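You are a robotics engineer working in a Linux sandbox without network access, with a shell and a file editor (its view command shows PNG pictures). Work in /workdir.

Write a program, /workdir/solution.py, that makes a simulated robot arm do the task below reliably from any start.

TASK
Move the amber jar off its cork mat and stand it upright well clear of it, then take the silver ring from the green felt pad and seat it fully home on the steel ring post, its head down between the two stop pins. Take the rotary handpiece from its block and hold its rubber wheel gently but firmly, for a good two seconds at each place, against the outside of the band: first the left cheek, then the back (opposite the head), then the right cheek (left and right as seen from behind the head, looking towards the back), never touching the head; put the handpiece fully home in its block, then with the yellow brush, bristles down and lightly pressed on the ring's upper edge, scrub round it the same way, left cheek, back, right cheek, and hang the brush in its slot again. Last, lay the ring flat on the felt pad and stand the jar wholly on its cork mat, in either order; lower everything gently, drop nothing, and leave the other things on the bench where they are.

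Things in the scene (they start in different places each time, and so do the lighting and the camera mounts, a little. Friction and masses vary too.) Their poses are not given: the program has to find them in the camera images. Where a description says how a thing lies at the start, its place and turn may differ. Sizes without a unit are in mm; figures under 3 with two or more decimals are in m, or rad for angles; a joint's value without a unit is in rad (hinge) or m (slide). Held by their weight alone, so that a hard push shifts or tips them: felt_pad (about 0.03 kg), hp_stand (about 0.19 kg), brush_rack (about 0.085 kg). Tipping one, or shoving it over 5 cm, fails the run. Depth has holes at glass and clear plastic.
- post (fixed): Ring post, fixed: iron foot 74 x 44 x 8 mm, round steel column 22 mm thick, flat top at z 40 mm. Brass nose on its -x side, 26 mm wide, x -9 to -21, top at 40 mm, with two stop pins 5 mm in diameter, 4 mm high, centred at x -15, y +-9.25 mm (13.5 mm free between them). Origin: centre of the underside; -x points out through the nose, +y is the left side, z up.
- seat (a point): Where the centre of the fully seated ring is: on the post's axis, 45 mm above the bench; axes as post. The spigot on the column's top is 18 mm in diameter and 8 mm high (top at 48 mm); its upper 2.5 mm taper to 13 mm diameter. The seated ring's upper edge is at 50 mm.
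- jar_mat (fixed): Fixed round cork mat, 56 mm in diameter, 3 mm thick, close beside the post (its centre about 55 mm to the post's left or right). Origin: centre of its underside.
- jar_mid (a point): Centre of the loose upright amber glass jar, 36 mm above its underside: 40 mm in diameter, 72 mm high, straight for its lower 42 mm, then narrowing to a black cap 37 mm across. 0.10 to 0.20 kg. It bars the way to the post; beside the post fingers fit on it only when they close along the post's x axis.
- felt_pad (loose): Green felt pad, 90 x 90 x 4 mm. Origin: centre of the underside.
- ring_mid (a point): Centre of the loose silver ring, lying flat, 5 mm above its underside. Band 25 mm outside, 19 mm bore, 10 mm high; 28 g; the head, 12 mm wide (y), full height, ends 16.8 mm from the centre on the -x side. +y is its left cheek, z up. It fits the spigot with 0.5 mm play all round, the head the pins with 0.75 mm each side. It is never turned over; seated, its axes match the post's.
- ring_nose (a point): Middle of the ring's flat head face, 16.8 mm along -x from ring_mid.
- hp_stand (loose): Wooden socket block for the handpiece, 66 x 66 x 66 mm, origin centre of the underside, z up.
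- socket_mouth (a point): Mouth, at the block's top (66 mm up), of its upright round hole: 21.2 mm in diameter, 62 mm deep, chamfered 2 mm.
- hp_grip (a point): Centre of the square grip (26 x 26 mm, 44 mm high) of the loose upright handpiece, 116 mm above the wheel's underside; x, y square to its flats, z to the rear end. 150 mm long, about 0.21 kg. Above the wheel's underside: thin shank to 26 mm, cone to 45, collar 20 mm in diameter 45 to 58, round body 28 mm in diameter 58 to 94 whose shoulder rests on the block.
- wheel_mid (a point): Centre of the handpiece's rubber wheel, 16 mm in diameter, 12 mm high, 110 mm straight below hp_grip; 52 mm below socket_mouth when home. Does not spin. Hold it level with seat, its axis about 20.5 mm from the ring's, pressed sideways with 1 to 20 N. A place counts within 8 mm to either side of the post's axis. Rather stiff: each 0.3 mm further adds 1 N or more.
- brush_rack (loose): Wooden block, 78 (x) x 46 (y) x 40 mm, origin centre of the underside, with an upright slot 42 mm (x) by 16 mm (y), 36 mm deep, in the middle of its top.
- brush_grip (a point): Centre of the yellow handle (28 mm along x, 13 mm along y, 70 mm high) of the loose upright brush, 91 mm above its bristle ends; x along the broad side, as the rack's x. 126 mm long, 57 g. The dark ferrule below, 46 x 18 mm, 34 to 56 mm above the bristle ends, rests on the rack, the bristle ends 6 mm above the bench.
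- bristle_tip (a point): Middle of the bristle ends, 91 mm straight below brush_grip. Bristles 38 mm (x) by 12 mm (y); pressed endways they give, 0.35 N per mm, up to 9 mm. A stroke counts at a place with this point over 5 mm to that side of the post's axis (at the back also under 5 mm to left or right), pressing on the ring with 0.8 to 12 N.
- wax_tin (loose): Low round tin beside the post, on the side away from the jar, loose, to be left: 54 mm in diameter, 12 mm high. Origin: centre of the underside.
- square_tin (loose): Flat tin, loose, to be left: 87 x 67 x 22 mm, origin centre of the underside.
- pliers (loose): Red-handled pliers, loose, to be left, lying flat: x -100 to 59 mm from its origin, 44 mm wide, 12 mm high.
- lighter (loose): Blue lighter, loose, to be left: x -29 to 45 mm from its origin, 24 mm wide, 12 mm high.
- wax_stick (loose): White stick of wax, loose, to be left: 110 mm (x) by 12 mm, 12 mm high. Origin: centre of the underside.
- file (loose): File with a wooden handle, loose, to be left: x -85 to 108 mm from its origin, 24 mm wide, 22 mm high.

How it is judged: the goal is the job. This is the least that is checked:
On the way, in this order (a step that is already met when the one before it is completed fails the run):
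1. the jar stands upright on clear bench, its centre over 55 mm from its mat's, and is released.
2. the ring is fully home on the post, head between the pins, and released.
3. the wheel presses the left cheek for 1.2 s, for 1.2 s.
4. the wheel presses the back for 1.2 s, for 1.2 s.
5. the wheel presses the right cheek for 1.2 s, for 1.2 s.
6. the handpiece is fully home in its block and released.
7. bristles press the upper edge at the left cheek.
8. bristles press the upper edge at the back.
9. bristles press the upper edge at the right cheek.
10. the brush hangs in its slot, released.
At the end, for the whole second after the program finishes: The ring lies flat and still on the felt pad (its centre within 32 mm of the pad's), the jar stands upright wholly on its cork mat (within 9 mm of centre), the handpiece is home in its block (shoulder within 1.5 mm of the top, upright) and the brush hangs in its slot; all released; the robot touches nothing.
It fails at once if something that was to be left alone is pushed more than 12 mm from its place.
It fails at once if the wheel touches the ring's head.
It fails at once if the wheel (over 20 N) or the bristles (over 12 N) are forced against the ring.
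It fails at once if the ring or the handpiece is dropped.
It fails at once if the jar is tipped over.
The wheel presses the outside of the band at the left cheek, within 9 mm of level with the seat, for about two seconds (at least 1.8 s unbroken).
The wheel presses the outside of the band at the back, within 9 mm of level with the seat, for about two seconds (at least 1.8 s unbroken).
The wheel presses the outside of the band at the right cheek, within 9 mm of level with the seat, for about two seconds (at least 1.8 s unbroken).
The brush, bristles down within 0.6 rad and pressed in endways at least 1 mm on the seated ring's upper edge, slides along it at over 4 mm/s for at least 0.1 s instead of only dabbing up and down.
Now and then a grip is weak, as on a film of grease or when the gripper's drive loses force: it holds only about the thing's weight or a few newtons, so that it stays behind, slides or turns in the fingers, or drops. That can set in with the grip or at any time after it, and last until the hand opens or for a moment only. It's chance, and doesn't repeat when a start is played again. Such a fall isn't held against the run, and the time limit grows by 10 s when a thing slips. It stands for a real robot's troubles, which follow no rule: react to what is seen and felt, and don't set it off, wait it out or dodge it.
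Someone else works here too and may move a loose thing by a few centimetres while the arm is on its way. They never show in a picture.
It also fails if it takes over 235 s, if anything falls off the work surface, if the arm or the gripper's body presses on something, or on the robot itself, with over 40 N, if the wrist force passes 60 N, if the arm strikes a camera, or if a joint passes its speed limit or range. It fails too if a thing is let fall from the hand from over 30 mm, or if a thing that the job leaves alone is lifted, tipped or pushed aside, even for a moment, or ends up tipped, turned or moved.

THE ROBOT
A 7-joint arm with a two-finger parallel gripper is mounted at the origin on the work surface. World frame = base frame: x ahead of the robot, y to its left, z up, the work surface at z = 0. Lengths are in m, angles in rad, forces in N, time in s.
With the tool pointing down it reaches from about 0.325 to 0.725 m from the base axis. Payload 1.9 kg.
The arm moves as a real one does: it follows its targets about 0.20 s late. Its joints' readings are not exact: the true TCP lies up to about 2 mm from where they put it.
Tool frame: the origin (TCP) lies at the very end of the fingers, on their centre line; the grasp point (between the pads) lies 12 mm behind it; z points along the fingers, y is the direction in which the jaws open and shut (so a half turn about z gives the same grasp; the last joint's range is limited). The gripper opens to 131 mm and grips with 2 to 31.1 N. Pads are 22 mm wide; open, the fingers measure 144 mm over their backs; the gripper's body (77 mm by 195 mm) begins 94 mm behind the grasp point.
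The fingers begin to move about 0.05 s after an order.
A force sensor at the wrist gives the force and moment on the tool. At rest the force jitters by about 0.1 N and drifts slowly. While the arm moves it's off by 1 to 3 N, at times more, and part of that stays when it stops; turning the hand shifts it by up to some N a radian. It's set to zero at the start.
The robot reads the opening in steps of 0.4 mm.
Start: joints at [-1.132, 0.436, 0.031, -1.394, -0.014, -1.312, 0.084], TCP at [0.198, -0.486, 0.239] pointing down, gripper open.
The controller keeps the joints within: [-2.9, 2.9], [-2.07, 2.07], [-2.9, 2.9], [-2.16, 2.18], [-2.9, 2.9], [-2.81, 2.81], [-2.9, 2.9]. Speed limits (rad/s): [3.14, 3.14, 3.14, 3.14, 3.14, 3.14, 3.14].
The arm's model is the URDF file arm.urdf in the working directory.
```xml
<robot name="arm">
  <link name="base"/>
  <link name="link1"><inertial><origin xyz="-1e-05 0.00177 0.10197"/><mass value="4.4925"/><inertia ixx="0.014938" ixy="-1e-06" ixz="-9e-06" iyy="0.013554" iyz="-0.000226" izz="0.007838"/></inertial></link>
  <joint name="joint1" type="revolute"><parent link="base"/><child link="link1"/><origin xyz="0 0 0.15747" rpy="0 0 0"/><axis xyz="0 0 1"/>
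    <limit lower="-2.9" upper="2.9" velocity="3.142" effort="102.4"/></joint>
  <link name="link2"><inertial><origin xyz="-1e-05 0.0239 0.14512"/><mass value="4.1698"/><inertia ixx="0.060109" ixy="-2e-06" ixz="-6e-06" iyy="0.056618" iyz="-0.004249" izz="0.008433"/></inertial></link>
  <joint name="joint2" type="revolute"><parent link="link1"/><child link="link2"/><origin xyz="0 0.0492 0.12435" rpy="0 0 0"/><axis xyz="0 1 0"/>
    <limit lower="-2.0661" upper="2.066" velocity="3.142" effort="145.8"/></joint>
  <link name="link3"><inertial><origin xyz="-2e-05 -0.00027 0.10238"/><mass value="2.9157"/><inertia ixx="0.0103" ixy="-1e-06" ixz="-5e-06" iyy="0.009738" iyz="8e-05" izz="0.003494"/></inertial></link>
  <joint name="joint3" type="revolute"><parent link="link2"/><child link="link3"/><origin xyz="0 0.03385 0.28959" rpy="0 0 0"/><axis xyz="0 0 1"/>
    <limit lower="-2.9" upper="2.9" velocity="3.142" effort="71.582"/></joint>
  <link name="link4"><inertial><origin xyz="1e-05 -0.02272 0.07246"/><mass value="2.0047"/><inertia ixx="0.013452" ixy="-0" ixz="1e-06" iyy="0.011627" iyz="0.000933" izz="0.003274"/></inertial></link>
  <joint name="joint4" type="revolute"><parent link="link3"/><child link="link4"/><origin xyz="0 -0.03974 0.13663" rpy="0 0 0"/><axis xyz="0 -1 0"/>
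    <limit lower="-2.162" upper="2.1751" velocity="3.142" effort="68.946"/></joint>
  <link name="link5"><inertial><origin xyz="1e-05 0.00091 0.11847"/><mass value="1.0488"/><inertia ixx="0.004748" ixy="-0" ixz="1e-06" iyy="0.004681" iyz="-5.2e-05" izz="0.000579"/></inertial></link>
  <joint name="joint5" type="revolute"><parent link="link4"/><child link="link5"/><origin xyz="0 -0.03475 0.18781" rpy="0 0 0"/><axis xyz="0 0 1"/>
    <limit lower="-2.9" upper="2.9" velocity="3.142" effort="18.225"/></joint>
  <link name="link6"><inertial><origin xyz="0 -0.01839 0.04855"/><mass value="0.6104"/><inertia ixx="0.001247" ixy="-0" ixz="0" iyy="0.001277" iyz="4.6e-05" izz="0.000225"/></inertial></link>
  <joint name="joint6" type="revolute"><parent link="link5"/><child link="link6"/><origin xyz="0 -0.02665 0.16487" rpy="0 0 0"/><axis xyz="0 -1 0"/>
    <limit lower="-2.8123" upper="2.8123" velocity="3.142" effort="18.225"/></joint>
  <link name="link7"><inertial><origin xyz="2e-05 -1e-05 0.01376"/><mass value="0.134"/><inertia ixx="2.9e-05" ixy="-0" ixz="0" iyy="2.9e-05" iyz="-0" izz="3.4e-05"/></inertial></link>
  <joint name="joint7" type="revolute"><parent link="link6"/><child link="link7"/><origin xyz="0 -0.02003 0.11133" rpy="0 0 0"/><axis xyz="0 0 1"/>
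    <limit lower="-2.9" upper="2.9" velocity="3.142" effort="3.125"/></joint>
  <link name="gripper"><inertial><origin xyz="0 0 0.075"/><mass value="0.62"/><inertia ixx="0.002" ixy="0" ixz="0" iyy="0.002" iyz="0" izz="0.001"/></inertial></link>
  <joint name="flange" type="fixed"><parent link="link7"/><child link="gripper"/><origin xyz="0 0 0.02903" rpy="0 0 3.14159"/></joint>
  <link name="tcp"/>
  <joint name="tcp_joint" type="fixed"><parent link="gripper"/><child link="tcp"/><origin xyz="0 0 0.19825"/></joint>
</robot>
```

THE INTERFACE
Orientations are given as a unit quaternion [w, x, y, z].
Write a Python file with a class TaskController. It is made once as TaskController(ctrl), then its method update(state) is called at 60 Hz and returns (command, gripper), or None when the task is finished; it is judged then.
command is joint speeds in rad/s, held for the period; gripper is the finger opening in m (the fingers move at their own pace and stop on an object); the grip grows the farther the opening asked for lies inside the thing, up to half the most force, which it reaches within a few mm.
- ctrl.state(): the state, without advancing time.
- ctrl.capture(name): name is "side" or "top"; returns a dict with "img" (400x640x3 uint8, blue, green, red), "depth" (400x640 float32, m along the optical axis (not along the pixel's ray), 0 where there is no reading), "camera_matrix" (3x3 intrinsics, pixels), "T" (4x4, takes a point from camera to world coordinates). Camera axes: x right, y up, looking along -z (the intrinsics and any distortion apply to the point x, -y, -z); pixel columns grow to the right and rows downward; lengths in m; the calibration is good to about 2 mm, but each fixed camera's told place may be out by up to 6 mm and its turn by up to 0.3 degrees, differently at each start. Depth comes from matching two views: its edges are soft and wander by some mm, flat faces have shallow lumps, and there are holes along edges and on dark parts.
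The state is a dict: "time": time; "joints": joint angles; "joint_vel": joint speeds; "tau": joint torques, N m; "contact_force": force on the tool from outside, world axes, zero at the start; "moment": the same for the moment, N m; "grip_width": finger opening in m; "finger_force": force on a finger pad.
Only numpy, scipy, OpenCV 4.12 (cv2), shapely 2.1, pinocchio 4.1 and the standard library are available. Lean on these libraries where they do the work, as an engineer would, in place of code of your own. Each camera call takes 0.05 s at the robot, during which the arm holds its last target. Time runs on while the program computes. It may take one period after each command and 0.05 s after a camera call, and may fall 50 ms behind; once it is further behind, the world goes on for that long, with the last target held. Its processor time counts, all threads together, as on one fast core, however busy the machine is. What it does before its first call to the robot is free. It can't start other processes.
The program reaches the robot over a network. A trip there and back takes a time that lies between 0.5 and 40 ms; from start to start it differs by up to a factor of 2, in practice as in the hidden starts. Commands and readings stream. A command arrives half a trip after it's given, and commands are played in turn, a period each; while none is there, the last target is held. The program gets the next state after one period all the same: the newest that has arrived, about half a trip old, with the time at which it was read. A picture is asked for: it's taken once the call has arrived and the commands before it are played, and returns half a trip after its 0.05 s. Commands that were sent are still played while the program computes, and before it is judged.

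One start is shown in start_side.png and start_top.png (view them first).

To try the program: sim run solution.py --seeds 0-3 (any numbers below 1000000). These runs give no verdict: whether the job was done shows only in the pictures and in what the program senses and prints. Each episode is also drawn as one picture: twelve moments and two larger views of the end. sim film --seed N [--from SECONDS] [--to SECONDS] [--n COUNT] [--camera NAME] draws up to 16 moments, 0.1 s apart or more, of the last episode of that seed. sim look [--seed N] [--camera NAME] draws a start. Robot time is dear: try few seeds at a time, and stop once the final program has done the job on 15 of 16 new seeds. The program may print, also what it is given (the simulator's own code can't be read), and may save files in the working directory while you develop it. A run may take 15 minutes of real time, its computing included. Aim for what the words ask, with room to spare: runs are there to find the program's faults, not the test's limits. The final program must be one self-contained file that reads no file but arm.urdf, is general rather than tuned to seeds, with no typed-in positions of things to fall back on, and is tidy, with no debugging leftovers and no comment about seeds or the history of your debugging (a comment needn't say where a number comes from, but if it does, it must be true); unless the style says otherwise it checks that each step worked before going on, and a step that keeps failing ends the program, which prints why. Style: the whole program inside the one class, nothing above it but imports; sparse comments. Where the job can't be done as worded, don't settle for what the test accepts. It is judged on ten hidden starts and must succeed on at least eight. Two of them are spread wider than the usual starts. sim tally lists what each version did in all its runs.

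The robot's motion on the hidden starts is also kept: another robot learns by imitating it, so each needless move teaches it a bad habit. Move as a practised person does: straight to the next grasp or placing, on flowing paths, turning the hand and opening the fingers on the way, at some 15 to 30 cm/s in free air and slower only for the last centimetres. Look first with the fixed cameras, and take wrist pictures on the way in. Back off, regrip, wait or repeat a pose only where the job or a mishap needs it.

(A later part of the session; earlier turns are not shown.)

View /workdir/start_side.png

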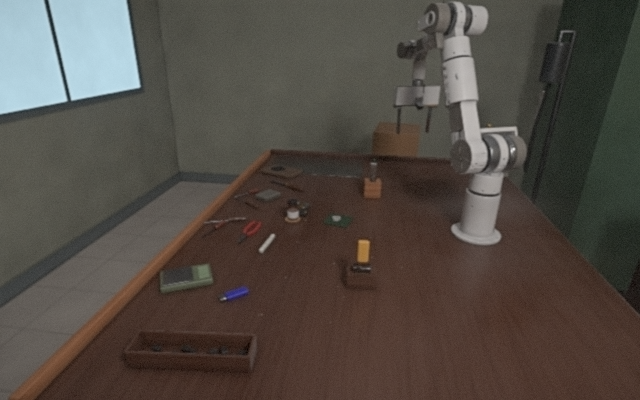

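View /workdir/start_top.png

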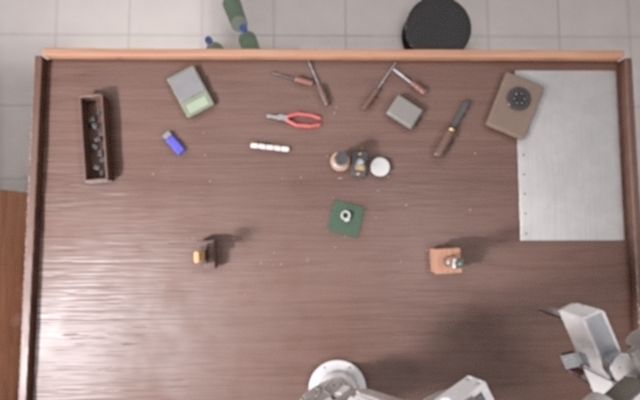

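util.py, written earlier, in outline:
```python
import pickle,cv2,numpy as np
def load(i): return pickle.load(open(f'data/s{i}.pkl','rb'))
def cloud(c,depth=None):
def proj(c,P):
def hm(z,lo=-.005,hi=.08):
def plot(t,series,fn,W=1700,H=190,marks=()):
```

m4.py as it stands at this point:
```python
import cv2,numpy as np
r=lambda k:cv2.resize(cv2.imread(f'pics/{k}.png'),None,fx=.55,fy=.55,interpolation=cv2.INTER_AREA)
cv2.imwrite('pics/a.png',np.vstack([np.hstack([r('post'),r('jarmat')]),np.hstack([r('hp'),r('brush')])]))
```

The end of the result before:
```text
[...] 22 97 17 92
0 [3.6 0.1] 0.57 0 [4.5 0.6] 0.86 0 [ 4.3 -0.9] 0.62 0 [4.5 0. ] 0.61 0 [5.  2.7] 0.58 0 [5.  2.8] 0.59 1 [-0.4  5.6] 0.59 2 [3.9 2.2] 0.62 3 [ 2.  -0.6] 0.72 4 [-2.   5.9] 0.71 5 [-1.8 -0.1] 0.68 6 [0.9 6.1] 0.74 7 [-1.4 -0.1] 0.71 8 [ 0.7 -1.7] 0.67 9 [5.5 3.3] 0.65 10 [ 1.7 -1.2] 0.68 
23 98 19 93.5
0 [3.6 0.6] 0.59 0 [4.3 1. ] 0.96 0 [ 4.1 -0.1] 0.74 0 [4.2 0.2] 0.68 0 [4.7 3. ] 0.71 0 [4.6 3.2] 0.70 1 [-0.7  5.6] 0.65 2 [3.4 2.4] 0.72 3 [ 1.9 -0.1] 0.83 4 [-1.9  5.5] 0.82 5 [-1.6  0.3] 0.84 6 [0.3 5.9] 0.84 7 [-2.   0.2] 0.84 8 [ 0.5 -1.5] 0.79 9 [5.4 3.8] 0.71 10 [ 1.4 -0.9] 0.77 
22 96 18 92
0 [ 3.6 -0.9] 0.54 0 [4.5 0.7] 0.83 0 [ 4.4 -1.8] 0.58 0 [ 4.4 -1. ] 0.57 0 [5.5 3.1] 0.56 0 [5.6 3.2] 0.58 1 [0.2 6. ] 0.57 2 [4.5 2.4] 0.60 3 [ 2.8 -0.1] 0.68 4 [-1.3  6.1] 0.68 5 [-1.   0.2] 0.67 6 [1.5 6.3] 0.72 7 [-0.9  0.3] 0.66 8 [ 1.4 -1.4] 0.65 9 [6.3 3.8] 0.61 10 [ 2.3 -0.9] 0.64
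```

```bash
cd /workdir; cat > solution.py <<'E'
from collections import deque
from types import SimpleNamespace

import cv2
import numpy as np
import pinocchio as pin
import shapely
from scipy import ndimage, spatial


class TaskController:
    """Polishes and brushes a ring. Each step is a generator that yields once per control period."""

    DT = 1 / 60
    SPEED, ACCEL, TURN_RADIUS = 0.28, 0.9, 0.16
    FLANGE = 0.198
    UP = np.array([0.0, 0.0, 1.0, 0.0])

    # Width between the pads, opening on the way in, TCP height at the grasp, height of the top.
    WIDTH = dict(jar=0.040, ring=0.025, handpiece=0.026, brush=0.013)
    OPENING = dict(jar=0.072, ring=0.050, handpiece=0.062, brush=0.046)
    GRASP_Z = dict(jar=0.019, ring=0.0062, handpiece=0.108, brush=0.078)
    TOP = dict(jar=0.075, ring=0.014, handpiece=0.158, brush=0.132, post=0.050, block=0.066, rack=0.040)
    HOLDER = dict(handpiece="block", brush="rack")
    TIP_Z = dict(jar=0.0, ring=0.004, handpiece=0.008, brush=0.006)

    class Mishap(Exception):
        pass

    def __init__(self, ctrl):
        cv2.setNumThreads(1)
        self.ctrl = ctrl
        self.model = pin.buildModelFromUrdf("arm.urdf")
        self.data = self.model.createData()
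        self.tcp = self.model.getFrameId("tcp")
        self.shapes = self.make_shapes()
        self.cameras, self.poses, self.blobs, self.marks = {}, {}, {}, []
        self.wrenches = deque(maxlen=15)
        self.q = self.x = self.held = None
        self.hang = 0.0
        self.opening = 0.131
        self.plan = self.job()

    def update(self, state):
        self.state = state
        self.hand = self.forward(state["joints"])
        self.here = np.r_[self.hand.translation, np.arctan2(*self.hand.rotation[1::-1, 0])]
        self.wrenches.append(np.r_[state["contact_force"], state["moment"]])
        try:
            next(self.plan)
        except StopIteration:
            return None
        except self.Mishap as why:
            print(f"Stopped: {why}")
            return None
        if self.q is None:
            return np.zeros(7), self.opening
        speeds = (self.inverse(self.x) - self.q) / self.DT
        speeds /= max(1.0, abs(speeds).max() / 2.6)
        self.q = self.q + speeds * self.DT
        return speeds, self.opening

    # ---- The job ----

    def job(self):
        yield from self.survey()
        for step in (self.park_jar, self.seat_ring, self.polish, self.scrub, self.return_ring, self.return_jar):
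            yield from step()
        yield from self.follow([self.x, self.at_height(self.x, self.TOP["jar"] + 0.04)])
        yield from self.wait(0.2)

    def survey(self):
        yield from self.wait(0.3)
        view = self.look("top", frames=3)
        for name in ("jar", "post", "pad", "ring", "handpiece", "brush"):
            if not self.locate(name, view):
                raise self.Mishap(f"cannot find the {name}")
        self.bench = view
        yield
        yield
        self.mark(view)
        self.q, self.x = self.state["joints"].copy(), self.here.copy()

    def park_jar(self):
        yaw = self.nearest(self.poses["post"][2] + np.pi / 2, self.x[3], np.pi)
        self.jar_yaw = yaw
        self.poses["mat"] = self.poses["jar"].copy()
        spot = self.free_spot()
        yield from self.pick("jar", lambda: self.target("jar", self.GRASP_Z["jar"] + 0.003, yaw))
        self.parked = np.r_[self.to_arm(spot), self.GRASP_Z["jar"], yaw]
        yield from self.set_down(self.parked)

    def seat_ring(self):
        yield from self.pick("ring", lambda: self.target("ring", self.GRASP_Z["ring"]))
        seat = self.target("post", 0.040 + self.hang)
        yield from self.hop(seat + 0.010 * self.UP, 0.006, 0.012, end_speed=0.006)
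        yield from self.thread(seat[2])
        self.seat = np.r_[self.here[:3], self.x[3]]
        yield from self.release()

    def thread(self, home):
        zero = self.zero()
        yaw, turned, stalled, last = self.x[3], 0.0, 0, 0.0
        for _ in range(int(14 / self.DT)):
            force = self.force(zero)
            left = self.here[2] - home
            self.comply(force, last, 3.0, 0.006)
            last = force[2]
            stalled = stalled + 1 if force[2] > 2.0 else 0
            if stalled > 6 and left < 0.0012:
                return
            if stalled > 25 and left < 0.0055:
                turned += self.DT
                self.x[3] = yaw + np.interp(turned, [0, 0.8, 2.4, 4.8, 8], [0, 0.11, -0.11, 0.22, -0.22])
            yield from self.tick()
        raise self.Mishap("the ring will not go home")

    def polish(self):
        yield from self.take_tool("handpiece", np.pi / 2)
        z = 0.0405 + self.hang
        yield from self.hop(self.around(np.pi / 2, 0.027, z), 0.075, 0.018)
        for angle in (np.pi / 2, 0, -np.pi / 2):
            if angle < 1:
                arc = [self.around(angle + np.pi / 2 * (1 - u * u * (3 - 2 * u)), 0.0245 + 0.005 * np.sin(np.pi * u), z)
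                       for u in np.linspace(0, 1, 40)]
                yield from self.follow([self.x, *arc])
            yield from self.press_wheel(angle)
        yield from self.follow([self.x, self.around(-np.pi / 2, 0.026, z)], end_speed=0.02)
        yield from self.stow_tool("handpiece")

    def press_wheel(self, angle):
        outward = self.rot(self.poses["post"][2] + angle)[:, 0]
        yield from self.wait(0.3)
        zero, pressed = self.zero(6), 0.0
        for _ in range(int(9 / self.DT)):
            force = self.force(zero)[:2] @ outward
            self.x[:2] -= outward * np.clip(0.002 * (3.0 - force), -0.01, 0.006) * self.DT
            pressed = pressed + self.DT if force > 1.6 else 0.0
            if pressed > 2.2:
                return
            if (self.here - self.seat)[:2] @ outward < 0.014:
                break
            yield from self.tick()
        raise self.Mishap("the wheel does not bear on the ring")

    def scrub(self):
        yield from self.take_tool("brush", np.pi)
        edge = 0.050 + self.hang
        yield from self.hop(self.around(np.pi / 2, 0.011, edge + 0.003), 0.052, 0.012, end_speed=0.01)
        zero = self.zero()
        yield from self.follow([self.x, self.at_height(self.x, edge - 0.0055)], speed=0.012)
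        yield from self.wait(0.2)
        z = self.x[2]
        for u in np.linspace(0, 1, 270):
            self.x = self.around(np.pi / 2 * np.cos(np.pi * u) + 0.4 * np.sin(10 * np.pi * u), 0.011, z)
            yield from self.tick()
        yield from self.stow_tool("brush")

    def return_ring(self):
        yield from self.pick("ring", lambda: self.seat, watch=False)
        pad = self.target("pad", 0.004 + self.hang, self.x[3])
        yield from self.set_down(pad, rise=0.018)

    def return_jar(self):
        yield from self.pick("jar", lambda: self.target("jar", self.GRASP_Z["jar"], self.jar_yaw))
        yield from self.set_down(self.target("mat", 0.003 + self.hang, self.jar_yaw))

    # ---- Handling ----

    def take_tool(self, name, symmetry):
        def grasp():
            return self.target(name, self.GRASP_Z[name], self.nearest(self.poses[name][2], self.seat[3], symmetry))
        yield from self.pick(name, grasp)
        self.home = self.x.copy()

    def stow_tool(self, name):
        depth = self.TOP[self.HOLDER[name]] - self.TIP_Z[name]
        yield from self.hop(self.home + (depth + 0.004) * self.UP, 0.014, 0.016, end_speed=0.025)
        left = yield from self.lower(self.home[2], 3.5 if name == "handpiece" else 2.0, 0.04)
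        if abs(left) > 0.003:
            raise self.Mishap(f"the {name} is not home")
        yield from self.release()

    def pick(self, name, grasp, watch=True):
        if watch:
            self.locate(name, self.look("top"))
        goal = grasp()
        drop = self.TOP[name] - self.GRASP_Z[name] + 0.015
        yield from self.hop(goal, self.rise, drop, opening=self.OPENING[name])
        yield from self.wait(0.15)
        for i in range(90):
            self.opening = max(self.WIDTH[name] - 0.012, min(self.opening - 0.0006, self.WIDTH[name] + 0.010))
            if self.state["finger_force"] > 10:
                break
            yield
        if abs(self.state["grip_width"] - self.WIDTH[name]) > 0.003:
            raise self.Mishap(f"missed the {name}")
        self.mark(self.look("top"))
        self.held, self.hang = name, self.GRASP_Z[name] - self.TIP_Z[name]

    rise = 0.0

    def set_down(self, goal, rise=0.006):
        yield from self.hop(goal + 0.005 * self.UP, rise, 0.005, end_speed=0.012)
        left = yield from self.lower(goal[2], 2.5, 0.012)
        if abs(left) > 0.003:
            raise self.Mishap(f"the {self.held} is not down")
        yield from self.release()

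    def release(self):
        name, self.held, self.hang = self.held, None, 0.0
        self.rise = self.TOP[name] - self.GRASP_Z[name] + 0.015
        self.opening = self.OPENING[name]
        for _ in range(60):
            if self.state["grip_width"] > self.WIDTH[name] + 0.008:
                break
            yield

    def lower(self, home, load, speed):
        zero, last, loaded = self.zero(), 0.0, 0
        for _ in range(int(10 / self.DT)):
            force = self.force(zero)
            self.comply(force, last, load, np.clip(2.5 * (self.x[2] - home), 0.006, speed))
            last = force[2]
            loaded = loaded + 1 if force[2] > 0.8 * load else 0
            left = self.here[2] - home
            if loaded > (4 if left < 0.001 else 40) or left < -0.006:
                break
            yield from self.tick()
        return left

    def comply(self, force, last, load, speed):
        excess = force[2] - load
        self.x[2] += (0.0008 * excess if force[2] > 0.4 * load else -speed) * self.DT
        self.x[2] += 0.00008 * (max(force[2], 1.0) - max(last, 1.0))
        side = force[:2] - np.clip(force[:2], -0.25, 0.25)
        self.x[:2] += np.clip(0.002 * side, -0.006, 0.006) * self.DT

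    def zero(self, count=15):
        return np.mean(list(self.wrenches)[-count:], axis=0)

    def force(self, zero):
        # The side force comes from the moment, which is far quieter than the force reading.
        wrench = self.zero(3) - zero
        lever = self.FLANGE + self.hang
        return np.array([-wrench[4] / lever, wrench[3] / lever, wrench[2]])

    # ---- Motion ----

    def forward(self, q):
        pin.framesForwardKinematics(self.model, self.data, q)
        return self.data.oMf[self.tcp].copy()

    def inverse(self, x):
        q, turn = self.q.copy(), pin.rpy.rpyToMatrix(np.pi, 0.0, x[3])
        for _ in range(2):
            now = self.forward(q)
            jac = pin.computeFrameJacobian(self.model, self.data, q, self.tcp, pin.LOCAL_WORLD_ALIGNED)
            jac = np.vstack([jac, np.eye(7)[2]])
            error = np.r_[x[:3] - now.translation, pin.log3(turn @ now.rotation.T), -0.005 * q[2]]
            q += np.linalg.solve(jac.T @ jac + 1e-5 * np.eye(7), jac.T @ error)
        return np.clip(q, self.model.lowerPositionLimit + 0.02, self.model.upperPositionLimit - 0.02)

    def tick(self):
        yield
        if self.held and self.state["grip_width"] < self.WIDTH[self.held] - 0.005:
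            raise self.Mishap(f"the {self.held} slipped out")

    def wait(self, seconds):
        for _ in range(round(seconds / self.DT)):
            yield from self.tick()

    def hop(self, goal, rise, drop, end_speed=0.0, opening=None):
        """Straight up by rise, over what is in the way in one curve, straight down by drop."""
        start = self.x.copy()
        span = np.linalg.norm((goal - start)[:2])
        bend = min(0.5, 0.09 / max(span, 1e-6))
        u = np.linspace(0, 1, 30)[:, None]
        z0, z1 = start[2] + rise, goal[2] + drop
        arch = min(0.025, span / 4)
        h0, h1 = z0 + (arch if rise else 0), z1 + arch
        obstacles = self.obstacles(start, goal)
        for _ in range(40):
            a = np.array([bend, max(h0, h0 + (h1 - h0) * bend) if rise else h0 + (h1 - h0) * bend])
            c0, c1 = np.array([0, h0]), np.array([1, h1])
            a, b = c0 + bend * (c1 - c0), c1 + bend * (c0 - c1)
            curve = np.vstack([[0, start[2]], (1 - u) ** 2 * [0, z0] + 2 * u * (1 - u) * c0 + u ** 2 * a, a + u * (b - a),
                               (1 - u) ** 2 * b + 2 * u * (1 - u) * c1 + u ** 2 * [1, z1], [1, goal[2]]])
            path = start + curve[:, :1] * (goal - start)
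            path[:, 2] = curve[:, 1]
            short = np.zeros(len(path))
            for xy, radius, height in obstacles:
                near = np.linalg.norm(path[:, :2] - xy, axis=1) < radius
                short = np.maximum(short, near * (height - path[:, 2]))
            if short.max() <= 0:
                break
            along = curve[short.argmax(), 0]
            h0, h1 = h0 + 0.012 * (1 - along), h1 + 0.012 * along
        yield from self.follow(path, end_speed, opening=opening, clear=rise)

    def obstacles(self, start, goal):
        found = []
        for name, radius in (("jar", 0.02), ("post", 0.025), ("handpiece", 0.047), ("brush", 0.045)):
            xy = self.to_arm(self.poses[name][:2])
            top = self.TOP[self.HOLDER.get(name, "ring") if name == self.held else name]
            room = min(np.linalg.norm(xy - start[:2]), np.linalg.norm(xy - goal[:2])) - 0.012
            if room > 0.02:
                found.append((xy, min(room, radius + 0.05), top + self.hang + 0.018))
                found.append((xy, min(room, 0.135), top - 0.085))
        return found

    def follow(self, path, end_speed=0.0, speed=SPEED, opening=None, clear=0.0):
        path = np.array(path)
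        scale = np.array([1, 1, 1, self.TURN_RADIUS])
        along = np.r_[0, np.cumsum(np.linalg.norm(np.diff(path, axis=0) * scale, axis=1) + 1e-9)]
        s = np.linspace(0, along[-1], int(along[-1] / 0.002) + 8)
        points = np.column_stack([np.interp(s, along, column) for column in path.T])
        bend = np.linalg.norm(np.gradient(np.gradient(points * scale, s, axis=0), s, axis=0), axis=1)
        limit = np.minimum(speed, np.sqrt(self.ACCEL / (ndimage.uniform_filter1d(bend, 5) + 1e-6)))
        limit = np.minimum(limit, max(end_speed, 0.02) + 3.5 * (s[-1] - s))
        limit[0], limit[-1] = 0.0, end_speed
        v = np.sqrt((limit ** 2 + 2 * self.ACCEL * abs(s[:, None] - s)).min(axis=1))
        times = np.r_[0, np.cumsum(2 * np.diff(s) / (v[1:] + v[:-1]))]
        for t in np.arange(self.DT, times[-1] + self.DT, self.DT):
            done = np.interp(t, times, s)
            self.x = np.array([np.interp(done, along, column) for column in path.T])
            if opening and done > clear + 0.04:
                self.opening = opening
            yield from self.tick()
            if np.linalg.norm((self.zero(2) - self.wrenches[0])[:3]) > 12:
                raise self.Mishap("bumped into something")

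    def target(self, name, z, yaw=None):
        pose = self.poses[name]
        return np.r_[self.to_arm(pose[:2]), z, pose[2] if yaw is None else yaw]

    def around(self, angle, radius, z):
        yaw = self.poses["post"][2]
        return np.r_[self.seat[:2] + radius * self.rot(yaw + angle)[:, 0], z, yaw]

    @staticmethod
    def at_height(x, z):
        return np.r_[x[:2], z, x[3]]

    @staticmethod
    def nearest(angle, wanted, period):
        return angle + period * round((wanted - angle) / period)

    @staticmethod
    def rot(angle):
        return np.array([[np.cos(angle), -np.sin(angle)], [np.sin(angle), np.cos(angle)]])

    def free_spot(self):
        points = self.bench.points
        height = cv2.GaussianBlur(np.nan_to_num(points[..., 2]), (0, 0), 1.2)
        taken = points[((height > 0.006) | self.green(self.bench)) & np.isfinite(points[..., 2])][::2, :2]
        jar, ring, post = (self.poses[name][:2] for name in ("jar", "ring", "post"))
        spots = jar + np.mgrid[-0.3:0.3:0.01, -0.3:0.3:0.01].reshape(2, -1).T
        reach = np.linalg.norm(spots, axis=1)
        spots = spots[(reach > 0.37) & (reach < 0.68)]

        def distance(xy):
            return np.linalg.norm(spots - xy, axis=1)
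        room = spatial.cKDTree(taken).query(spots, distance_upper_bound=0.07)[0]
        lacks = [0.06 - room, 0.10 - distance(jar), 0.12 - distance(post),
                 0.14 - distance(self.poses["handpiece"][:2]), 0.14 - distance(self.poses["brush"][:2])]
        cost = distance(jar) + distance(ring) + 30 * np.maximum(lacks, 0).sum(axis=0)
        return spots[cost.argmin()]

    # ---- Seeing ----

    def look(self, camera, frames=1):
        shots = [self.ctrl.capture(camera) for _ in range(frames)]
        depths = np.array([shot["depth"] for shot in shots])
        count = (depths > 0).sum(axis=0, dtype=np.float32)
        depth = depths.sum(axis=0) / np.where(count > 0, count, np.nan)
        if camera not in self.cameras:
            self.cameras[camera] = self.levelled(shots[0], depth)
        cam = self.cameras[camera]
        image = np.mean([shot["img"] for shot in shots], axis=0, dtype=np.float32)
        return SimpleNamespace(cam=cam, image=image, depth=depth, points=cam.eye + cam.rays * depth[..., None])

    @staticmethod
    def levelled(shot, depth):
        """The camera, its tilt and height corrected so that the bench lies at z = 0."""
        matrix, turn, eye = shot["camera_matrix"], shot["T"][:3, :3], shot["T"][:3, 3]
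        v, u = np.indices(depth.shape)
        rays = np.dstack([(u - matrix[0, 2]) / matrix[0, 0], (matrix[1, 2] - v) / matrix[1, 1], -np.ones(u.shape)])
        p = eye + (rays * depth[..., None])[::2, ::2].reshape(-1, 3) @ turn.T
        p = p[(abs(p - [0.45, 0, 0]) < [0.3, 0.5, 0.025]).all(axis=1)]
        terms, plane = np.c_[p[:, :2] - eye[:2], np.ones(len(p))], [0, 0, np.median(p[:, 2])]
        for tolerance in (0.008, 0.005, 0.004, 0.004):
            flat = abs(terms @ plane - p[:, 2]) < tolerance
            plane = np.linalg.lstsq(terms[flat], p[flat, 2], rcond=None)[0]
        turn = pin.exp3(np.array([-plane[1], plane[0], 0])) @ turn
        return SimpleNamespace(matrix=matrix, turn=turn, eye=np.float32(eye - [0, 0, plane[2]]), rays=np.float32(rays @ turn.T))

    @staticmethod
    def project(cam, points):
        p = (points - cam.eye) @ cam.turn
        return cam.matrix[:2, 2] + p[..., :2] / p[..., 2:] * [-cam.matrix[0, 0], cam.matrix[1, 1]]

    def mark(self, view):
        """Ties the top camera to the arm by the grey panel on the back of the resting gripper."""
        back = self.hand.act(np.array([0, 0, -self.FLANGE]))
        z = back[2] * 1000
        parts = [self.box(-22, 22, 97, z, z, 1), self.box(-18, 18, 93.5, z, z, 2)]
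        shape = SimpleNamespace(parts=parts, shaded=[2], rim=0, grain=12, turns=False)
        offset = view.points - np.float32(back)
        wrist = (offset[..., 2] > 0.022) | ((np.hypot(offset[..., 0], offset[..., 1]) < 0.036) & (offset[..., 2] > -0.1))
        pose = np.r_[back[:2], self.here[3]]
        pose[:2] += pose[:2] - self.to_arm(pose[:2])
        for _ in range(1 if self.marks else 2):
            pose, _ = self.fit(view, shape, pose, 5, wrist)
        self.marks.append((pose[:2], back[:2] - pose[:2]))

    def to_arm(self, xy):
        """Camera position to arm position: shift, turn and scale from the marks, the nearest counting most."""
        normal, rhs = np.diag([0.006, 0.006, 0.003, 0.003]) ** 2, np.zeros(4)
        normal = np.linalg.inv(normal)
        for seen, shift in self.marks:
            dx, dy = seen - xy
            rows = np.array([[1, 0, dx, -dy], [0, 1, dy, dx]])
            weight = 1 / (0.0005 ** 2 + 0.003 ** 2 * (dx * dx + dy * dy))
            normal, rhs = normal + weight * rows.T @ rows, rhs + weight * rows.T @ shift
        return xy + np.linalg.solve(normal, rhs)[:2]

    @staticmethod
    def green(view):
        blue, green, red = cv2.split(cv2.blur(view.image, (3, 3)))
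        return (green > red + 1) & (green > blue + 4) & ~(abs(view.points[..., 2]) > 0.025)

    def candidates(self, name, view):
        """Rough positions of whatever looks like the thing from above."""
        x, y, z = cv2.split(view.points)
        reach = (x > 0.15) & (x * x + y * y < 0.78 ** 2)

        def patches(mask, least):
            _, labels, stats, _ = cv2.connectedComponentsWithStats(np.uint8(mask & reach))
            return [view.points[v:v + h, u:u + w][labels[v:v + h, u:u + w] == k]
                    for k, (u, v, w, h, area) in enumerate(stats) if k and least <= area < 2000]
        if name == "pad":
            return [np.array(cv2.minAreaRect(p[:, :2].copy())[0]) for p in patches(self.green(view), 600)]
        if name == "ring":
            pad = self.poses["pad"]
            on_pad = (abs((view.points[..., :2] - pad[:2]) @ self.rot(pad[2])) < 0.043).all(axis=2) & (z < 0.025)
            if not on_pad.any():
                return []
            red = view.image[..., 2]
            return [p[:, :2].mean(axis=0) for p in patches(on_pad & (red > np.median(red[on_pad]) + 45), 40)]
        floor, low, high = dict(jar=(0.057, 0.067, 0.085), post=(0.028, 0.036, 0.057), handpiece=(0.09, 0.142, 0.17),
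                                brush=(0.085, 0.11, 0.141))[name]
        mask = cv2.morphologyEx(np.uint8(z > floor), cv2.MORPH_OPEN, np.ones((3, 3))) > 0
        tops = [(p, np.percentile(p[:, 2], 95)) for p in patches(mask, 25)]
        return [p[p[:, 2] > top - 0.018, :2].mean(axis=0) for p, top in tops if low < top < high]

    def locate(self, name, view):
        found = self.candidates(name, view)
        if not found:
            return False
        known = self.poses.get(name)
        anchor = known if known is not None else self.poses.get("jar", np.zeros(3))
        rough = min(found, key=lambda xy: np.linalg.norm(xy - anchor[:2]))
        if known is not None and np.linalg.norm(rough - self.blobs[name]) < 0.006:
            return True
        shape = self.shapes[name]
        tries = [self.fit(view, shape, [*rough + shape.lead * self.rot(yaw)[:, 0], yaw], 3) for yaw in shape.yaws]
        pose = min(tries, key=lambda result: result[1])[0]
        for _ in range(2):
            pose, _ = self.fit(view, shape, pose, 6)
        pose[2] = self.nearest(pose[2], 0, 2 * np.pi)
        self.poses[name], self.blobs[name] = pose, rough
        return True

    @staticmethod
    def box(x0, x1, half, z0, z1, side, top=None):
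        outline = np.array([[x0, -half], [x1, -half], [x1, half], [x0, half]])
        return outline / 1000, z0 / 1000, z1 / 1000, side, top or side

    @staticmethod
    def disc(radius, z0, z1, side, x=0, bore=0):
        angles = np.linspace(0, 2 * np.pi, 25)
        circle = np.c_[np.cos(angles), np.sin(angles)]
        outline = np.r_[radius * circle, bore * circle[::-1]] if bore else radius * circle
        return (outline + [x, 0]) / 1000, z0 / 1000, z1 / 1000, side, side

    def make_shapes(self):
        """How the things look: prisms in mm, in drawing order, with a number for each patch of colour."""
        box, disc = self.box, self.disc

        def shape(parts, shaded, period=0.0, tries=1, rim=3, lead=0.0, grain=6):
            return SimpleNamespace(parts=parts, shaded=shaded, rim=rim, grain=grain, turns=period > 0, lead=lead,
                                   yaws=np.arange(tries) * period / tries)
        block, rack = box(-33, 33, 33, 0, 66, 1, 2), box(-39, 39, 23, 0, 40, 1, 2)
        return dict(
            post=shape([box(-37, 37, 22, 0, 8, 1), disc(4, 10, 10, 2, x=-28.5), disc(4, 10, 10, 3, x=28.5), disc(11, 40, 40, 4),
                        box(-21, -9, 12, 34, 40, 5), disc(9, 40, 46, 6)], [1, 6], 2 * np.pi, 12, rim=1, lead=0.005),
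            ring=shape([disc(12.3, 4, 14, 1), box(-16.5, -10, 5.7, 4, 14, 1), disc(9.3, 4, 4, 2), disc(12.3, 14, 14, 3, bore=9.6),
                        box(-16.5, -10, 5.7, 14, 14, 3)], [], 2 * np.pi, 8, lead=0.002),
            jar=shape([disc(20, 2, 45, 1), disc(17, 70, 74, 2)], [1]),
            mat=shape([disc(28, 0, 3, 1)], [1]),
            pad=shape([box(-45, 45, 45, 0, 4, 1)], [1], np.pi / 2, 4, grain=10),
            handpiece=shape([block, disc(14, 66, 102, 3), box(-13, 13, 13, 102, 146, 4, 5), disc(10, 146, 156, 6),
                             disc(5, 156, 158, 7)], [1, 2, 5], np.pi / 2, 4),
            brush=shape([rack, box(-23, 23, 9, 40, 62, 3), box(-13, 13, 5.5, 71, 130, 4, 5)], [1, 2, 3], np.pi, 6))

    def pixels(self, cam, part, pose):
        outline, z0, z1 = part[:3]
        xy = outline @ self.rot(pose[2]).T + pose[:2]
        return self.project(cam, np.column_stack([np.vstack([xy, xy]), np.repeat([z0, z1], len(xy))]))

    def fit(self, view, shape, pose, rounds, hidden=None):
        """Draws the shape and moves it until it matches the picture; its colours are solved for as it goes."""
        fine, pose = 8, np.array(pose, float)
        extent = np.vstack([self.pixels(view.cam, part, pose) for part in shape.parts])
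        corner = np.maximum(extent.min(axis=0) - 4, 0).astype(int)
        w, h = np.minimum(extent.max(axis=0) + 6, view.depth.shape[::-1]).astype(int) - corner
        window = np.s_[corner[1]:corner[1] + h, corner[0]:corner[0] + w]
        patch = soft = view.image[window]
        for _ in range(4):  # undoes the camera's sharpening
            soft = (patch + 0.6 * cv2.GaussianBlur(soft, (0, 0), 1.3)) / 1.6
        light = 255 * (soft / 255) ** 2.2
        gain = 60 / (cv2.GaussianBlur(light.mean(axis=2), (0, 0), 1.5).reshape(-1, 1) + 5)
        count = max(part[4] for part in shape.parts) + 1
        cells = count * np.arange(h * w).reshape(h, w).repeat(fine, 0).repeat(fine, 1)

        def draw(at):
            canvas = np.zeros(cells.shape, np.uint8)
            for part in shape.parts:
                px = np.int32(np.round(((self.pixels(view.cam, part, at) - corner + 0.5) * fine - 0.5) * 16))
                if part[2] > part[1]:
                    cv2.fillPoly(canvas, [cv2.convexHull(px)], part[3], shift=4)
                cv2.fillPoly(canvas, [px[len(px) // 2:]], part[4], shift=4)
            cover = np.bincount((cells + canvas).ravel(), minlength=h * w * count).reshape(h, w, count)
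            return cv2.GaussianBlur(np.float32(cover) / fine ** 2, (0, 0), 1.25).reshape(-1, count)
        used = cv2.dilate(np.uint8(draw(pose)[:, 0] < 0.5).reshape(h, w),
                          cv2.getStructuringElement(cv2.MORPH_ELLIPSE, (2 * shape.rim + 1,) * 2)) > 0
        if hidden is not None:
            used &= ~ndimage.binary_dilation(hidden[window], iterations=4)
        used = used.ravel()
        if used.sum() < 40:
            return pose, np.inf
        light, gain = light.reshape(-1, 3)[used], gain[used]
        light = light - light.mean(axis=0)
        hats = [np.maximum(0, 1 - abs(np.linspace(0, n // shape.grain, n)[:, None] - np.arange(n // shape.grain + 1))) for n in (h, w)]
        shading = 0.3 * np.kron(*hats)[used]

        def basis(at):
            cover = draw(at)[used]
            return np.hstack([cover] + [cover[:, [k]] * shading for k in [0] + shape.shaded])
        steps = np.diag([0.0007, 0.0007, 0.0009 / abs(shape.parts[0][0]).max()])[:2 + shape.turns]
        weight = gain
        for _ in range(rounds):
            terms = basis(pose)
            live = terms.max(axis=0) > 0.01
            weighted = terms[:, live] * weight
            inverse = np.linalg.inv(weighted.T @ weighted + 0.01 * np.eye(live.sum()))
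            colours = np.zeros((len(live), 3))
            colours[live] = inverse @ (weighted.T @ (light * weight))
            miss = light - terms @ colours
            spread = (miss * weight).T @ (miss * weight) / len(miss)
            whiten = np.linalg.inv(np.linalg.cholesky(spread + 0.05 * np.trace(spread) * np.eye(3))).T
            miss = miss @ whiten
            slopes = [(basis(pose + step) - basis(pose - step)) @ (colours @ whiten) * weight / 2 for step in steps]
            jac = np.array([(slope - weighted @ (inverse @ (weighted.T @ slope))).ravel() for slope in slopes])
            normal = jac @ jac.T
            move = np.linalg.solve(normal + (1e-3 * np.trace(normal) + 1e-9) * np.eye(len(steps)), jac @ (miss * weight).ravel())
            pose += np.clip(move, -4, 4) @ steps
            error = ((miss * gain) ** 2).sum(axis=1, keepdims=True)
            weight = gain / np.sqrt(1 + error / (2 * error.mean()))
        return pose, np.linalg.det(spread) ** (1 / 6)
E
cat > devtail.py <<'E'

import pickle as _p, time as _t, traceback as _tb
_B=TaskController
class _C:
    def __init__(s,c,o): s.c=c; s.o=o
    def state(s): return s.c.state()
    def capture(s,n):
        r=s.c.capture(n); s.o._pics.append((n,s.o.state,r)); return r
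class TaskController(_B):
    def __init__(s,c):
        s._pics=[]; s._log=[]; s._ev=[]; s._last=None; super().__init__(_C(c,s))
    def _where(s):
        g=s.plan; o=[]
        while g is not None and hasattr(g,'gi_code'): o.append(g.gi_code.co_name); g=g.gi_yieldfrom
        return '/'.join(n for n in o[1:] if n not in('tick',))
    def locate(s,name,view,*a,**k):
        old=s.poses.get(name); t=_t.process_time(); r=super().locate(name,view,*a,**k); new=s.poses.get(name)
        s._ev.append((s.state['time'],'locate %s %s %s %.2fs'%(name,r,'' if new is old else (new*[1e3,1e3,57.3]).round(1),_t.process_time()-t))); return r
    def mark(s,v):
        t=_t.process_time(); super().mark(v); s._ev.append((s.state['time'],'mark %d %s %.2fs'%(len(s.marks),(np.r_[s.marks[-1]]*1e3).round(1),_t.process_time()-t)))
    def update(s,st):
        try: r=super().update(st)
        except Exception: print(_tb.format_exc()); r=None
        w=s._where()
        s._log.append(dict(st,x=(s.x if s.x is not None else s.here).copy(),here=s.here,op=s.opening,where=w,held=s.held or ''))
        if r is None:
            n='data/run_%d.pkl'%int(abs(s._pics[0][2]['T'][0,3])*1e7); print('LOG',n,'t=%.1f'%st['time'])
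            _p.dump(dict(log=s._log,pics=s._pics,ev=s._ev,poses=s.poses,marks=s.marks,seat=getattr(s,'seat',None)),open(n,'wb'))
        return r
E
cat > go.sh <<'E'
#!/bin/bash
cat solution.py devtail.py $2 > dev.py
sim run dev.py --seeds $1 > out.txt 2>&1
awk '/^seed [0-9]+:/{s=$2; sub(":","",s)} /LOG/{print "mv "$2" data/r"s".pkl"}' out.txt | sh
sed 's/(forces smoothed.*limit)//' out.txt | grep -v 'printed:'
E
cat > show.py <<'E'
from util import *; import sys
np.set_printoptions(precision=1,suppress=True,linewidth=200)
R=pickle.load(open(f'data/r{sys.argv[1]}.pkl','rb')); L=R['log']; A={k:np.array([l[k] for l in L]) for k in L[0]}; t=A['time']
a,b=(map(float,sys.argv[2:4]) if len(sys.argv)>2 else (0,999))
ev=list(R['ev'])+[(t[i],f"{A['where'][i]} {A['here'][i][:4]*[1e3,1e3,1e3,57.3]}") for i in range(1,len(t)) if A['where'][i]!=A['where'][i-1]]
for e in sorted(ev):
    if a<=e[0]<=b: print('%.2f'%e[0],e[1])
m=(t>=a)&(t<=b); h=A['here'][m]; x=A['x'][m]
plot(t[m],[('xy',np.c_[h[:,:2]-h[-1,:2],x[:,:2]-h[-1,:2]]*1e3),('z',np.c_[h[:,2],x[:,2]]*1e3),('yaw',h[:,3]*57.3),('F',A['contact_force'][m]),('M',A['moment'][m]),('w',A['grip_width'][m]*1e3),('ff',A['finger_force'][m])],sys.argv[4] if len(sys.argv)>4 else 'pics/a.png')
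E
chmod +x go.sh; time ./go.sh 0; python3 show.py 0
```

View /workdir/pics/a.png

```text
seed 0: ran (9.44 s, 0.83 s of it while the program computed)
  peaks : {'wrist_N': 6.51, 'joint_speed': 0.29}
    Stopped: the jar is not down
    LOG data/run_4369020.pkl t=8.1
seed 0 drawn, picture: /workdir/pics/film_18_0.png
1 run
0.29 locate brush True [ 385.8 -268.   159.5] 0.18s
0.29 locate handpiece True [466.5 365.5   8.1] 0.20s
0.29 locate jar True [567.3   8.6   0. ] 0.03s
0.29 locate pad True [496.6 -92.6 -16.4] 0.13s
0.29 locate post True [588.5  60.2 -19.4] 0.22s
0.29 locate ring True [495.2 -87.3  -3.5] 0.08s
0.29 survey [ 199.  -485.4  233.6  -67.8]
1.31 locate jar True  0.00s
1.31 mark 1 [ 203.3 -484.5   -3.9   -2.7] 0.06s
1.31 park_jar/pick/hop/follow [ 199.  -485.4  233.6  -67.8]
4.79 park_jar/pick/wait [ 566.4    5.2   32.2 -109.4]
4.94 park_jar/pick [ 566.5    5.2   28.9 -109.4]
5.38 mark 2 [568.7   4.9  -4.3   0.9] 0.03s
5.38 park_jar/set_down/hop/follow [ 566.2    5.5   27.4 -109.4]
6.64 park_jar/set_down/lower [ 466.8   18.    35.4 -109.4]
8.12  [ 465.1   18.3   24.3 -109.4]

real	0m15.043s
user	0m0.044s
sys	0m0.025s
```

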